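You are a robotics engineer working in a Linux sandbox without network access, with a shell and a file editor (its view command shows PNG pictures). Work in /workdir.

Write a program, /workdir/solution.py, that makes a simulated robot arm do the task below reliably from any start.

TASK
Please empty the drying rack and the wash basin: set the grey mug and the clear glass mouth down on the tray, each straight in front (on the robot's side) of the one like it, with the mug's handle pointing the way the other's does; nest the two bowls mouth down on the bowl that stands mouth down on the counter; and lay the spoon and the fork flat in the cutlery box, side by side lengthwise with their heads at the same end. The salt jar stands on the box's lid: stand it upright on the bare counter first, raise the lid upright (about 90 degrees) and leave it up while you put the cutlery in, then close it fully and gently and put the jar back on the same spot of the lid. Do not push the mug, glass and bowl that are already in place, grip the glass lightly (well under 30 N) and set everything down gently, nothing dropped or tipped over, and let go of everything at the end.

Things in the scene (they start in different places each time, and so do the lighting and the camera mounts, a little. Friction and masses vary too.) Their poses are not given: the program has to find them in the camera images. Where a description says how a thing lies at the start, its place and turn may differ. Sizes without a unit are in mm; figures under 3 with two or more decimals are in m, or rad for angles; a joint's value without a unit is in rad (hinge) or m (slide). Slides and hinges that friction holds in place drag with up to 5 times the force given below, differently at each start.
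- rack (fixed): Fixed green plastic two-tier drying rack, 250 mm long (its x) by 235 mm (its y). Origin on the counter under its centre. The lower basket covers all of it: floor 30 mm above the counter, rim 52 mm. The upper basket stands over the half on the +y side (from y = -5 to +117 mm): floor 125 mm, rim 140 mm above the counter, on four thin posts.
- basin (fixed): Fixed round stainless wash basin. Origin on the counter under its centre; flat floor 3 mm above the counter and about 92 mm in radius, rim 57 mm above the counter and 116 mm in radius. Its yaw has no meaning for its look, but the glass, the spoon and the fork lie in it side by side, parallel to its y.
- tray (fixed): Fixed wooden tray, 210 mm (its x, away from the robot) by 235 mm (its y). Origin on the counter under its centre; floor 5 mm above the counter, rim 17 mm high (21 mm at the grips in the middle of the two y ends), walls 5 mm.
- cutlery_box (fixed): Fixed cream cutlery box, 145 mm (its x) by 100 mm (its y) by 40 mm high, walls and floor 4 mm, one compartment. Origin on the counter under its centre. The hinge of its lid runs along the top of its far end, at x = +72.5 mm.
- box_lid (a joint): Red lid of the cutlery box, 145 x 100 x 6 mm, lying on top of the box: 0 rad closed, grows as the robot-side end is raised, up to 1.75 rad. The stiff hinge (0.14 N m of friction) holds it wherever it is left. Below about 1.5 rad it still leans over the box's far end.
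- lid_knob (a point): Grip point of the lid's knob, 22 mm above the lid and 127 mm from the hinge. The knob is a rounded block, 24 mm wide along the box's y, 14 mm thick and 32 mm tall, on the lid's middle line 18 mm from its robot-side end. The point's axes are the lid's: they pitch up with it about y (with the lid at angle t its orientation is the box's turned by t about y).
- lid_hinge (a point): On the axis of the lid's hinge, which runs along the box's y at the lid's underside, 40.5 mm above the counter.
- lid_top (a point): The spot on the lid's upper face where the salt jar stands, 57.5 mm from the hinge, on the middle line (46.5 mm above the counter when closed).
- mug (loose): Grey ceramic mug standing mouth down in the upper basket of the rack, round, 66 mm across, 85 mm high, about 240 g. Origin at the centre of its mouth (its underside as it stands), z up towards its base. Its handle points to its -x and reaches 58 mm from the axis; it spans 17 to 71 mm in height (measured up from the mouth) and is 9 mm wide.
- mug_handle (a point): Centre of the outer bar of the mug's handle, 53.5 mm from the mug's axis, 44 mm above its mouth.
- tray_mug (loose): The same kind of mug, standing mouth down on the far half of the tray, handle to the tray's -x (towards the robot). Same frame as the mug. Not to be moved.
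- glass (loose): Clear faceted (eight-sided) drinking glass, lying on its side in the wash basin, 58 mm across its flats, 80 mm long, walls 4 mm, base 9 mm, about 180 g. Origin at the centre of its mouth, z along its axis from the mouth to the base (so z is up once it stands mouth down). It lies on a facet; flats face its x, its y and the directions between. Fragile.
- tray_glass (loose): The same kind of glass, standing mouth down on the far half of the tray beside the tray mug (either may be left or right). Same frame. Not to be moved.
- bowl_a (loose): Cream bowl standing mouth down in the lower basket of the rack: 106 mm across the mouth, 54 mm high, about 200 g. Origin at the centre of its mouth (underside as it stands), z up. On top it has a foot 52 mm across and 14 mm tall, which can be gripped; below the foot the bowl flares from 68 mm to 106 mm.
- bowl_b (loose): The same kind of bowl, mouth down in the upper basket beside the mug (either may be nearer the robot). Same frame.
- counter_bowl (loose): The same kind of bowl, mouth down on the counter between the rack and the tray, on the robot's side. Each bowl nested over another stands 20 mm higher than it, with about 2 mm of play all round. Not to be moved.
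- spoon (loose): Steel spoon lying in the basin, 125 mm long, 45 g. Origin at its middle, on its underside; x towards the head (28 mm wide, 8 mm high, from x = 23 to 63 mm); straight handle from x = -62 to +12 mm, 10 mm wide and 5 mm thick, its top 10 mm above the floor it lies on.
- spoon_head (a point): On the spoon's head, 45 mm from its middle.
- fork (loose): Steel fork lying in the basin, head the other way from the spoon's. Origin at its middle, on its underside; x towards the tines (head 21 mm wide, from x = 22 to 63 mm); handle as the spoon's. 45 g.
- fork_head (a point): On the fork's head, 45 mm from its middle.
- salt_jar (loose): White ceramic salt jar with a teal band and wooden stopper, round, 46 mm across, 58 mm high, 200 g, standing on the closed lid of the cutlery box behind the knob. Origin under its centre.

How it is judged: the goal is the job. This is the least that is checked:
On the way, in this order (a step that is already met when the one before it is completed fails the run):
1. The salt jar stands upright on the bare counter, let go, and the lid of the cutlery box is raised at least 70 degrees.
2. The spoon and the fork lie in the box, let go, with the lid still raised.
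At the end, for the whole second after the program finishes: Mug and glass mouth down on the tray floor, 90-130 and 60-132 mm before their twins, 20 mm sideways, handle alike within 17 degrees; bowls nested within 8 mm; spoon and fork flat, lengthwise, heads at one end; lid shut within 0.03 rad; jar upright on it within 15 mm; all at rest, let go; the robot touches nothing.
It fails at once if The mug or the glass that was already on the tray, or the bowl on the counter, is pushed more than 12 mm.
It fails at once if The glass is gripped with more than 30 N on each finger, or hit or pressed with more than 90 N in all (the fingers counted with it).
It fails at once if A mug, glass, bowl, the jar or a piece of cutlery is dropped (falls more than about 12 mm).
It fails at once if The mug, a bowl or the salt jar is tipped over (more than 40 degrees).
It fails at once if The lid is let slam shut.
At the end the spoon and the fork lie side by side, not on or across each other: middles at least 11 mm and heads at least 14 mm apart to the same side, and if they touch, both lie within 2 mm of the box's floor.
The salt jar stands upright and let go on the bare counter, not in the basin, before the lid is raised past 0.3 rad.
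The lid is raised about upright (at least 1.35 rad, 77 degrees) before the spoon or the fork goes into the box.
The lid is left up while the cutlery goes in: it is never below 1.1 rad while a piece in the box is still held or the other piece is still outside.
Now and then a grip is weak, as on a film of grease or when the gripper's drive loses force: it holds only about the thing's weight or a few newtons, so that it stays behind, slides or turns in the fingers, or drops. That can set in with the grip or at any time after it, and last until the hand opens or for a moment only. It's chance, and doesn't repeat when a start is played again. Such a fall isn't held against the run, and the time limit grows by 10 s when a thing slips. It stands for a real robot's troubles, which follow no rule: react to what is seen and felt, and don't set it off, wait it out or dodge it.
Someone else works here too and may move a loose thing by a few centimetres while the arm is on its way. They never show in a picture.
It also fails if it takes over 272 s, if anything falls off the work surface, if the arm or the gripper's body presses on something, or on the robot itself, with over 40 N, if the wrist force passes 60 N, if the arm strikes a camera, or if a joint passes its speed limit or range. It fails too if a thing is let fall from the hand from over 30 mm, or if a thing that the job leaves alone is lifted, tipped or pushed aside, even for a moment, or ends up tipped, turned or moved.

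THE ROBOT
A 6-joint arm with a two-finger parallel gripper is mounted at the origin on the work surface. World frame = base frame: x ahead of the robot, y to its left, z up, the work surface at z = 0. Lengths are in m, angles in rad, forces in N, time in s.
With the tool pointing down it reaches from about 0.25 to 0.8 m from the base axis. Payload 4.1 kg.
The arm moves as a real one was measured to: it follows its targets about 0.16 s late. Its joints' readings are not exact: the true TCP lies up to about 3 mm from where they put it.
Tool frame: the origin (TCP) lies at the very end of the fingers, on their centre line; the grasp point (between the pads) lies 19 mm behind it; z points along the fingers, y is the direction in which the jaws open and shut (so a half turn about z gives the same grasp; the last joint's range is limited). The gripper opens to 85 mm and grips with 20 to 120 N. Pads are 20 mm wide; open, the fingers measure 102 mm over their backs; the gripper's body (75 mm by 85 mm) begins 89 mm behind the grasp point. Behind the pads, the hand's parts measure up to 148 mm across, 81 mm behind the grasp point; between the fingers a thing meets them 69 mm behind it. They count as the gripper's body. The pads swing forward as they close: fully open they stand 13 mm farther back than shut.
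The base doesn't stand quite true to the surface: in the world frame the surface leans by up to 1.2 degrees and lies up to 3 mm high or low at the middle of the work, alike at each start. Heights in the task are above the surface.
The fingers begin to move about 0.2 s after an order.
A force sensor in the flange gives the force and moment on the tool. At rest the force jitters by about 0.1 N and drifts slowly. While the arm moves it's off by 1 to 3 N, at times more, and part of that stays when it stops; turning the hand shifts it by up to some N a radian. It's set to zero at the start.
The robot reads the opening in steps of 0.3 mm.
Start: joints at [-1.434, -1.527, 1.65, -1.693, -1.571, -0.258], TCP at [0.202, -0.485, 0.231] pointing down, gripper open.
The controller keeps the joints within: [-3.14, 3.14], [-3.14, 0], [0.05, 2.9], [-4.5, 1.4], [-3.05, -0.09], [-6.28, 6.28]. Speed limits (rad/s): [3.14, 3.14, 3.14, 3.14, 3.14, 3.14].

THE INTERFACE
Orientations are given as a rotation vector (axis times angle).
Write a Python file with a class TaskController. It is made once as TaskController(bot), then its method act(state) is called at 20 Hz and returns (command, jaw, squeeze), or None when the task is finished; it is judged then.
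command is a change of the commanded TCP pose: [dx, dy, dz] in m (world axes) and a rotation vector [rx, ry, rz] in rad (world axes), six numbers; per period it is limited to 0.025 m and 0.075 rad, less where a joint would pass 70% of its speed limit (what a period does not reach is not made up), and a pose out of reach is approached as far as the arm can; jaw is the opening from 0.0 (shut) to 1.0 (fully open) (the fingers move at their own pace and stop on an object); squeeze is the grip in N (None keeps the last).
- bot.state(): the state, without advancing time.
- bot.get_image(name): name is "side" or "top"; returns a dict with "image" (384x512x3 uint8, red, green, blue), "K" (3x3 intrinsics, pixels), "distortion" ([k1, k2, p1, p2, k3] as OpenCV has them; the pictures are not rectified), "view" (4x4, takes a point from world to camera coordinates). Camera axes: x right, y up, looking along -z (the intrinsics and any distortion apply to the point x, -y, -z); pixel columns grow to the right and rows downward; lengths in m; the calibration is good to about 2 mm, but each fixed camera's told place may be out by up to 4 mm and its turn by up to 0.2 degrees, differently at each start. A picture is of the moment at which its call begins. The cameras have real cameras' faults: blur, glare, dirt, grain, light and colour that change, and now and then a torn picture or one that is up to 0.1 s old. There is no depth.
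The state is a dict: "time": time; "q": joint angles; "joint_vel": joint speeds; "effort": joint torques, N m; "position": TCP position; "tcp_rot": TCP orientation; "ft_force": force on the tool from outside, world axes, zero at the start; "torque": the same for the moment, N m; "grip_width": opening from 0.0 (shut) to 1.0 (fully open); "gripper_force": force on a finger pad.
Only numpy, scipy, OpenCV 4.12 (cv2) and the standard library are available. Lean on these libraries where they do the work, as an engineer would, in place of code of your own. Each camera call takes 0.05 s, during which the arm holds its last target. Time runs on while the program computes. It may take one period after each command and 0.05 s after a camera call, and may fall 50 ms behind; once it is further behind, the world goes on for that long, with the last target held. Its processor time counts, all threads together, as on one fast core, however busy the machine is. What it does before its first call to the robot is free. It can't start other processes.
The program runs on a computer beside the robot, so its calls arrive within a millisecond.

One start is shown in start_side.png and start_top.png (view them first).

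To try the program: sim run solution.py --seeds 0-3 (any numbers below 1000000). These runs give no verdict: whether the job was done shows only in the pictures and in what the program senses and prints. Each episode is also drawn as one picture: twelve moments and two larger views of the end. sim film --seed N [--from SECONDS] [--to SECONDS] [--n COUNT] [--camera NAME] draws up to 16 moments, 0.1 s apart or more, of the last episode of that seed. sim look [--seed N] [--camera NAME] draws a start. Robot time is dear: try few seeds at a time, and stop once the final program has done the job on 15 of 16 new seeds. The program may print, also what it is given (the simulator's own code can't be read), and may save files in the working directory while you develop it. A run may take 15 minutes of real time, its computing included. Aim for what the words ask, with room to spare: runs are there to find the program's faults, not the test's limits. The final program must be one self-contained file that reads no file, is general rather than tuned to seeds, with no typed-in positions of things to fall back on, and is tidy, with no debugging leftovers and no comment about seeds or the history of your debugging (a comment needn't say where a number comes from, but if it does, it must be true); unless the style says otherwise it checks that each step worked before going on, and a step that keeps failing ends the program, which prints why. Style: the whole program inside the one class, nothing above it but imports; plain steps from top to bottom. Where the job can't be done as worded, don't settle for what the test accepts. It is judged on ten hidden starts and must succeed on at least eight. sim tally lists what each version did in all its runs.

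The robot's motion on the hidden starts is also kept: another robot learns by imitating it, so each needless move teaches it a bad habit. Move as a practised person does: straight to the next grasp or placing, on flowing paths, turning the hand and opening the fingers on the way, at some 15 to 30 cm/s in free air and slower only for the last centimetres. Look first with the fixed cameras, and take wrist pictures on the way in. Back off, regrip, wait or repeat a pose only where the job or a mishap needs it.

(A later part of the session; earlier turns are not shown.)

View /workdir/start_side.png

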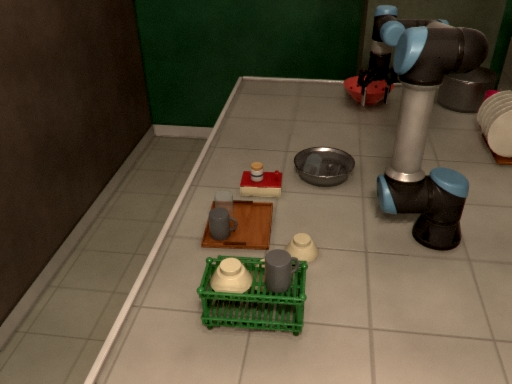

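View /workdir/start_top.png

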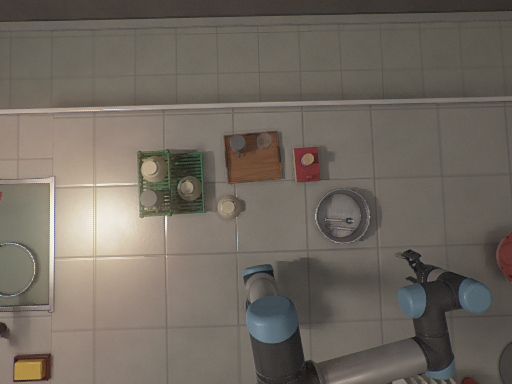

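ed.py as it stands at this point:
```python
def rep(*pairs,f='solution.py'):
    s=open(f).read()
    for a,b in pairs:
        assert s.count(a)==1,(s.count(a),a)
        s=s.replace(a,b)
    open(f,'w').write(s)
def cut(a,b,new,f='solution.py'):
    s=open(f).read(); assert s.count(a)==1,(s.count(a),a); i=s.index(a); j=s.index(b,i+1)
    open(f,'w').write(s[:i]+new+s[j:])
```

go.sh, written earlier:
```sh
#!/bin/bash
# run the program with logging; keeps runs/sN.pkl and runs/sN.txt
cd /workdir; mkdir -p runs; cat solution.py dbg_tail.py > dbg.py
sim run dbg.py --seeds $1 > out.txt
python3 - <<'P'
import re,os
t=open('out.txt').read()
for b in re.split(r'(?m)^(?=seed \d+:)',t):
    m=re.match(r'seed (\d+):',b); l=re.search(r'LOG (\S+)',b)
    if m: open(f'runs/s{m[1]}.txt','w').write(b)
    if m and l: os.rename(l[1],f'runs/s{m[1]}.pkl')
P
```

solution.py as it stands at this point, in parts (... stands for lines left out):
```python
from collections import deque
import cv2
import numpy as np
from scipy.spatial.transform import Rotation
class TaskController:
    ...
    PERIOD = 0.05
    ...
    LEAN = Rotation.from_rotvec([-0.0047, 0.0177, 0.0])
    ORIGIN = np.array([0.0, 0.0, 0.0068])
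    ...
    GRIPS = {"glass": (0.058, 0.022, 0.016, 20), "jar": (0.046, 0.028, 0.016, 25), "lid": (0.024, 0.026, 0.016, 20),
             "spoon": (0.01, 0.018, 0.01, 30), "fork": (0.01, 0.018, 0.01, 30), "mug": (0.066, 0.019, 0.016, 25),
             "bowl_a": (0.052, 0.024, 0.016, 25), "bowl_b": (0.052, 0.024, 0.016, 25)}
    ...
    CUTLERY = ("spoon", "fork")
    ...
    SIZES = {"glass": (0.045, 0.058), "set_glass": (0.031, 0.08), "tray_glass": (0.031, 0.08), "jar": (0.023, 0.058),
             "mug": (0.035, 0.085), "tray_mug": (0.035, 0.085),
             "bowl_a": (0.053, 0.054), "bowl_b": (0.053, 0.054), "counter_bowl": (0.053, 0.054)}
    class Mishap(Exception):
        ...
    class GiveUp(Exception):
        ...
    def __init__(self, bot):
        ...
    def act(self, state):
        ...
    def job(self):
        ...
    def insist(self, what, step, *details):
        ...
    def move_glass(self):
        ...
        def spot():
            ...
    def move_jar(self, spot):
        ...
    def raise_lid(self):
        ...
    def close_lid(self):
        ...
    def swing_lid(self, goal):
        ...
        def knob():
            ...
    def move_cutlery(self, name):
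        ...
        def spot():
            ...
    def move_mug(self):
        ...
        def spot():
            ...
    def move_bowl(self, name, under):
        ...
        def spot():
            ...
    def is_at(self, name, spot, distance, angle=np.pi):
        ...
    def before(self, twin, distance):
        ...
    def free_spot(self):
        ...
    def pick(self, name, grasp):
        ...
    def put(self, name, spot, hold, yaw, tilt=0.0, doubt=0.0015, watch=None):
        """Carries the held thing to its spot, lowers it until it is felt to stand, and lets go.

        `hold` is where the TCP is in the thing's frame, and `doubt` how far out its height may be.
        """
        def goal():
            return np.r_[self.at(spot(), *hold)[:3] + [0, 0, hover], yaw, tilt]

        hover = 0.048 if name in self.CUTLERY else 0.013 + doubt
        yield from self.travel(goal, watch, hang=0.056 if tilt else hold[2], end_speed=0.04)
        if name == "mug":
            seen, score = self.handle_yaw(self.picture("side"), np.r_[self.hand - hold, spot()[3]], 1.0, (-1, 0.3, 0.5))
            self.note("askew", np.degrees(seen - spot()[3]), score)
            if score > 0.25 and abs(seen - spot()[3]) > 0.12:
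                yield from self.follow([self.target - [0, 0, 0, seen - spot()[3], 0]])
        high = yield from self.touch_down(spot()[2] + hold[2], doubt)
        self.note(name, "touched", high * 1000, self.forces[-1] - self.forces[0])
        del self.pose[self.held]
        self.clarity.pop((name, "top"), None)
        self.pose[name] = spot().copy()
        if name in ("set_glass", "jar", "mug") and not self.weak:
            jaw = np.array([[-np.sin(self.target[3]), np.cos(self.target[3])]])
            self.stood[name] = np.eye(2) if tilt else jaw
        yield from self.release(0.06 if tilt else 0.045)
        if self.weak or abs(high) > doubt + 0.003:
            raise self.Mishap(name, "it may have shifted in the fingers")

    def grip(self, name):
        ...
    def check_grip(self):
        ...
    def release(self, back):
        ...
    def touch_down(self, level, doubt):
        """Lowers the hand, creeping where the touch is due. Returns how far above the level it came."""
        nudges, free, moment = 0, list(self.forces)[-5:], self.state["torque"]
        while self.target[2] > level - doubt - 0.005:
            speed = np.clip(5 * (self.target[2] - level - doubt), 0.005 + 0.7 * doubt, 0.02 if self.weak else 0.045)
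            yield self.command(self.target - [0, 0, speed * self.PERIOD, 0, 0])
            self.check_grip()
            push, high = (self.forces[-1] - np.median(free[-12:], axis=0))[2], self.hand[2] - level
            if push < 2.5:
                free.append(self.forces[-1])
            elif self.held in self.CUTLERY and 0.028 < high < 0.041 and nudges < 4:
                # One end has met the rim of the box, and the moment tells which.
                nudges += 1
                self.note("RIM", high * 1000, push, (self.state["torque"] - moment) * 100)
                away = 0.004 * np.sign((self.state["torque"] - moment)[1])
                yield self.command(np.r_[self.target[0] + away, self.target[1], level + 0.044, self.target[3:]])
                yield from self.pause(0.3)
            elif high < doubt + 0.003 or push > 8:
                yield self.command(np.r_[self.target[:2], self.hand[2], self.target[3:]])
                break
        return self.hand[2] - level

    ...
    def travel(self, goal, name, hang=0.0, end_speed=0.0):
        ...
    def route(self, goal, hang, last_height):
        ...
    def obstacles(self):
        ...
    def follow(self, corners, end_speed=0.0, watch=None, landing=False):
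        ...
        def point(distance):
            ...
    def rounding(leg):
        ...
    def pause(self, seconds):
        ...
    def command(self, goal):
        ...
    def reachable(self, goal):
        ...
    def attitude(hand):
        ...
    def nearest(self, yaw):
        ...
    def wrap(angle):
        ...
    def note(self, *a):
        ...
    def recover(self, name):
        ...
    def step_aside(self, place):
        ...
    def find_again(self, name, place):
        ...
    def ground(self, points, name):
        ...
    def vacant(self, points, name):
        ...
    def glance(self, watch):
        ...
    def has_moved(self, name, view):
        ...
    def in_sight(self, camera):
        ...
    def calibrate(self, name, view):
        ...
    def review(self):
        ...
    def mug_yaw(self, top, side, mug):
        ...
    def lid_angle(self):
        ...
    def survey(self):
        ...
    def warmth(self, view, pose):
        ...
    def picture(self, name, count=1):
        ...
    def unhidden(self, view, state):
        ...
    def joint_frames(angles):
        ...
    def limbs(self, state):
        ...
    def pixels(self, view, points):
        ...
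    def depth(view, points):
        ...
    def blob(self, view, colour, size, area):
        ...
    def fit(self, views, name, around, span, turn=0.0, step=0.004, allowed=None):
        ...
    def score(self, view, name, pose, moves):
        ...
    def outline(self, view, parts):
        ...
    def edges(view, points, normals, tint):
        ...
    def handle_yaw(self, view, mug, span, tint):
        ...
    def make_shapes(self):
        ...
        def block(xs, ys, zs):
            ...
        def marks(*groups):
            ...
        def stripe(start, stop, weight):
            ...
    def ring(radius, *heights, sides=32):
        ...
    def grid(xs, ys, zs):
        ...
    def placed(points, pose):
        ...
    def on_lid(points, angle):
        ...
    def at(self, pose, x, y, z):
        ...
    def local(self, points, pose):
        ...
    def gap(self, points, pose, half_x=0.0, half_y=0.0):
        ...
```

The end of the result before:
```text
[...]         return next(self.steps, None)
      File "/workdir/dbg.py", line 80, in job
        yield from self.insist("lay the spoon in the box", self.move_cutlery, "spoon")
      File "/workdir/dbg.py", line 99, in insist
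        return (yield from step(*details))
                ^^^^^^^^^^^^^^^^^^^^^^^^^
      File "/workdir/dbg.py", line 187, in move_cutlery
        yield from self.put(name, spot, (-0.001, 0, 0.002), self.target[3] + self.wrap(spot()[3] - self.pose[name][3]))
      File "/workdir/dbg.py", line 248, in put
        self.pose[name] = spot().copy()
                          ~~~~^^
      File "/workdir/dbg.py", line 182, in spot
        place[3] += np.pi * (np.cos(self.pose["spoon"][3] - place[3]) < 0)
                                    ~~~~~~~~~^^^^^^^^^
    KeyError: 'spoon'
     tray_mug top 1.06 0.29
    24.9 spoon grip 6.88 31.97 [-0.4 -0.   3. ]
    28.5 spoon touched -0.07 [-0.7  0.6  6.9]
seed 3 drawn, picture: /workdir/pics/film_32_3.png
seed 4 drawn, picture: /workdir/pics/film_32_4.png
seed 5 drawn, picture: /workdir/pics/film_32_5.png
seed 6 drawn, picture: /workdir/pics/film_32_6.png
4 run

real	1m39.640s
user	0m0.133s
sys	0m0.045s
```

```bash
cd /workdir; python3 - <<'E'
from ed import *
rep(('''        del self.pose[self.held]
        self.clarity.pop((name, "top"), None)
        self.pose[name] = spot().copy()
''','''        self.pose[name] = spot().copy()
        self.clarity.pop((name, "top"), None)
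        if name != self.held:
            del self.pose[self.held]
'''),("5 * (self.target[2] - level - doubt), 0.005 + 0.7 * doubt","5 * (self.target[2] - level - doubt - 0.0007), 0.004 + 0.6 * doubt"))
E
time ./go.sh 3-4; grep -v "glance" out.txt; grep -E "glance (spoon|fork)" out.txt
```

```text
seed 3: stopped at 63.16 s: the program stopped with an error, or used up its computing time (63.16 s, 1.86 s of it while the program computed)
  peaks (forces smoothed over 0.04 s; joint_speed as a share of its limit): {'wrist_N': 39.62, 'joint_speed': 0.5}
  printed:
    LOG runs/19061981637.pkl
    0.0 handle -78.78 0.59
    3.5 glass grip 57.04 22.24 [-0.4 -0.3  4.6]
    8.0 set_glass touched 8.14 [-0.8  0.   7.9]
    8.8 calib set_glass top [-0.2 -4.7] 0.81 shift [0. 0.]
    11.6 jar grip 44.43 25.74 [-0.4  0.5  3.4]
    14.4 jar touched 0.57 [-1.8  1.2 11.3]
    17.9 lid grip 22.65 22.14 [-4.5  9.8 11.2]
    20.2 swing 1.65 [0.  0.8 0.4] -6.77 -5.88 154.56
    20.9 lid 1.56 0.84
    21.0 calib jar top [ 1.5 -0.8] 0.62 shift [-0.2 -4.2]
    24.1 spoon grip 6.88 31.94 [-0.7  0.3  3.2]
    27.3 WEAK 1.75
    28.6 spoon touched -2.29 [0.6 1.3 5.7]
    29.4 s, trying to lay the spoon in the box: it may have shifted in the fingers.
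    31.1 finds [(0.72, 'spoon', array([ 656.5, -134.6,    0. ,  -10.7])), (0.79, 'spoon', array([ 554.8, -156.3,    4. ,    5. ])), (0.52, 'spoon', array([635. , -67.1,   5. , 181.9])), (0.95, 'spoon', array([ 555.3, -156.2,    4. ,    5. ]))]
    35.7 fork grip 6.88 32.06 [0.6 0.6 3.1]
      File "/workdir/dbg.py", line 926, in act
        r = super().act(st)
      File "/workdir/dbg.py", line 63, in act
        return next(self.steps, None)
      File "/workdir/dbg.py", line 84, in job
        yield from self.insist("set the mug on the tray", self.move_mug)
      File "/workdir/dbg.py", line 99, in insist
        return (yield from step(*details))
                ^^^^^^^^^^^^^^^^^^^^^^^^^
      File "/workdir/dbg.py", line 196, in move_mug
        yield from self.put("mug", spot, (0, 0, 0.038), self.target[3] + self.wrap(spot()[3] - self.pose["mug"][3]))
      File "/workdir/dbg.py", line 240, in put
        seen, score = self.handle_yaw(self.picture("side"), np.r_[self.hand - hold, spot()[3]], 1.0, (-1, 0.3, 0.5))
                                      ~~~~~~~~~~~~^^^^^^^^
      File "/workdir/dbg.py", line 682, in picture
        shots = [self.bot.get_image(name) for _ in range(count)]
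                 ~~~~~~~~~~~~~~~~~~^^^^^^
      File "/workdir/dbg.py", line 918, in get_image
        st = s.bot.state(); im = s.bot.get_image(n); pickle.dump(('im', n, st, im), s.f); return im
                                                     ~~~~~~~~~~~^^^^^^^^^^^^^^^^^^^^^^^^
    OSError: [Errno 27] File too large
    top 1.00 0.48
    40.9 fork touched -0.04 [-1.3  0.8  6.4]
    41.6 lid 1.56 0.83
    46.2 lid grip 22.36 23.06 [-1.4  3.1  3. ]
    49.8 swing -0.11 [-3.3  1.3  0.8] 7.32 7.71 48.01
    50.5 lid 0.04 1.04
    50.6    search jar side [-0.8 -2.8] 0.47 0.48 0.92
    50.9    search jar side [-1.5 -3. ] 0.46 0.47 0.92
    51.2    search jar side [-1.2 -3. ] 0.47 0.47 0.92
    51.6    search jar side [-1.5 -2.8] 0.46 0.46 0.92
    51.9    search jar side [-3.  -1.5] 0.45 0.45 0.92
    52.2    search jar side [-2.5 -2.8] 0.46 0.46 0.92
    53.4 jar grip 44.43 24.72 [-0.8  0.7  6.5]
    56.3 jar touched 0.14 [-0.3  0.5  4.5]
    58.5 calib jar top [2.5 1. ] 0.76 shift [ 0.7 -4.2]
    60.4 mug grip 64.50 29.37 [0.2 0.8 3.4]
seed 4: stopped at 63.61 s: the program stopped with an error, or used up its computing time (63.61 s, 0.41 s of it while the program computed)
  peaks (forces smoothed over 0.04 s; joint_speed as a share of its limit): {'wrist_N': 36.23, 'joint_speed': 0.54}
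  printed:
    LOG runs/19061981736.pkl
    0.0 handle -30.65 0.83
    3.7 glass grip 56.76 22.86 [ 1.  -0.1  3.2]
    9.3 set_glass touched -0.27 [-1.6 -0.4  8.7]
    10.1 calib set_glass top [ 0.2 -0.5] 0.83 shift [0. 0.]
    13.2 jar grip 44.43 25.43 [-0.9  0.6  3.6]
    16.0 jar touched 0.56 [-1.8  2.1 12.2]
    19.5 lid grip 22.36 22.63 [-2.2  2.4  5.2]
    21.8 swing 1.65 [0.  0.4 1.2] -5.18 -3.79 155.30
    22.4 lid 1.58 0.86
    22.5 calib jar top [-1.8  0.3] 0.67 shift [ 0.2 -0.4]
    25.4 spoon grip 6.88 31.96 [-0.   0.1  1.9]
    29.3 spoon touched 0.03 [-1.3  1.5  4.8]
    32.9 fork grip 6.88 32.00 [-0.2  0.6  2.6]
    38.2 fork touched 0.01 [-1.3 -0.7  6. ]
    39.0 lid 1.58 0.84
    43.6 lid grip 22.36 22.76 [0.4 2.5 2.2]
    46.8 swing -0.08 [-2.   0.3  0.4] 4.74 14.96 52.20
    47.5 lid 0.00 1.10
    47.6    search jar side [3. 0.] 0.55 0.55 1.07
    47.9    search jar side [0.3 1.3] 0.50 0.50 1.07
    48.2    search jar side [1.8 0. ] 0.56 0.57 1.07
    48.6    search jar side [1.5 0. ] 0.53 0.54 1.07
    48.9    search jar side [0.2 1.5] 0.53 0.53 1.07
    49.2    search jar side [1.8 0.8] 0.55 0.55 1.07
    50.4 jar grip 44.43 24.66 [-0.9  1.2  7.7]
    53.2 jar touched 0.20 [-1.7  1.1  6.9]
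    55.3 calib jar top [ 1.5 -0.5] 0.84 shift [-0.9 -0.4]
    58.1 mug grip 64.50 29.32 [-0.1  0.3  3.9]
      File "/workdir/dbg.py", line 926, in act
        r = super().act(st)
      File "/workdir/dbg.py", line 63, in act
        return next(self.steps, None)
      File "/workdir/dbg.py", line 85, in job
        yield from self.insist("nest the lower basket's bowl", self.move_bowl, "bowl_a", "counter_bowl")
      File "/workdir/dbg.py", line 99, in insist
        return (yield from step(*details))
                ^^^^^^^^^^^^^^^^^^^^^^^^^
      File "/workdir/dbg.py", line 205, in move_bowl
        yield from self.pick(name, lambda p: np.r_[p[:3] + [0, 0, 0.039], yaw, 0])
      File "/workdir/dbg.py", line 226, in pick
        yield from self.travel(lambda: grasp(self.pose[name]), name)
      File "/workdir/dbg.py", line 315, in travel
        arrived = yield from self.follow(self.route(goal(), hang, peek), end_speed, name, landing=True)
                  ^^^^^^^^^^^^^^^^^^^^^^^^^^^^^^^^^^^^^^^^^^^^^^^^^^^^^^^^^^^^^^^^^^^^^^^^^^^^^^^^^^^^^
      File "/workdir/dbg.py", line 389, in follow
           ~~~~~~~~~~~^^^^^^^
        view = self.picture(camera)
      File "/workdir/dbg.py", line 682, in picture
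        shots = [self.bot.get_image(name) for _ in range(count)]
                 ~~~~~~~~~~~~~~~~~~^^^^^^
      File "/workdir/dbg.py", line 918, in get_image
        st = s.bot.state(); im = s.bot.get_image(n); pickle.dump(('im', n, st, im), s.f); return im
                                                     ~~~~~~~~~~~^^^^^^^^^^^^^^^^^^^^^^^^
    OSError: [Errno 27] File too large
    top 0.86 0.26
    60.9 askew -7.16 0.45
    62.4 mug touched 0.70 [-2.5  0.6  8.2]
seed 3 drawn, picture: /workdir/pics/film_34_3.png
seed 4 drawn, picture: /workdir/pics/film_34_4.png
2 run
    0.7    glance spoon top 1.02 0.30
    0.7    glance fork top 0.99 0.28
    1.1    glance spoon top 0.99 0.29
    1.1    glance fork top 0.98 0.27
    1.4    glance spoon top 0.96 0.23
    1.4    glance fork top 0.96 0.21
    1.8    glance spoon top 0.97 0.16
    1.8    glance fork top 0.87 0.15
    2.1    glance spoon top 0.86 0.12
    2.1    glance fork top 0.87 0.13
    5.6    glance fork top 0.86 0.33
    5.9    glance fork top 0.90 0.38
    6.2    glance fork top 0.95 0.42
    6.6    glance fork top 0.95 0.46
    8.9    glance spoon top 0.90 0.37
    8.9    glance fork top 0.86 0.40
    12.7    glance spoon top 0.86 0.24
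    12.7    glance fork top 0.85 0.27
    15.2    glance spoon top 0.86 0.22
    15.2    glance fork top 0.80 0.25
    15.6    glance spoon top 0.96 0.23
    15.6    glance fork top 0.89 0.26
    15.9    glance spoon top 0.97 0.24
    15.9    glance fork top 0.89 0.26
    0.8    glance spoon top 1.00 0.34
    0.8    glance fork top 1.00 0.32
    1.1    glance spoon top 1.01 0.32
    1.1    glance fork top 0.99 0.30
    1.5    glance spoon top 1.01 0.26
    1.5    glance fork top 1.02 0.24
    1.8    glance spoon top 0.91 0.18
    1.8    glance fork top 0.89 0.17
    2.5    glance spoon top 0.85 0.10
    6.1    glance spoon top 1.01 0.38
    6.1    glance fork top 0.99 0.41
    6.4    glance spoon top 1.03 0.44
    6.4    glance fork top 1.01 0.47
    6.7    glance spoon top 0.98 0.49
    6.7    glance fork top 0.95 0.53
    7.1    glance spoon top 0.89 0.52
    7.1    glance fork top 0.96 0.55
    10.2    glance spoon top 1.07 0.47
    10.2    glance fork top 0.98 0.51
    10.5    glance spoon top 1.02 0.47
    10.5    glance fork top 0.91 0.50
    10.9    glance spoon top 0.86 0.43
    10.9    glance fork top 0.97 0.46
    14.3    glance fork top 0.91 0.26
    16.8    glance spoon top 0.95 0.22
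    16.8    glance fork top 0.97 0.24
    17.1    glance fork top 0.93 0.26
    17.5    glance fork top 0.96 0.26
    17.8    glance fork top 0.93 0.26
    18.2    glance fork top 0.92 0.26

real	3m30.913s
user	0m0.104s
sys	0m0.040s
```

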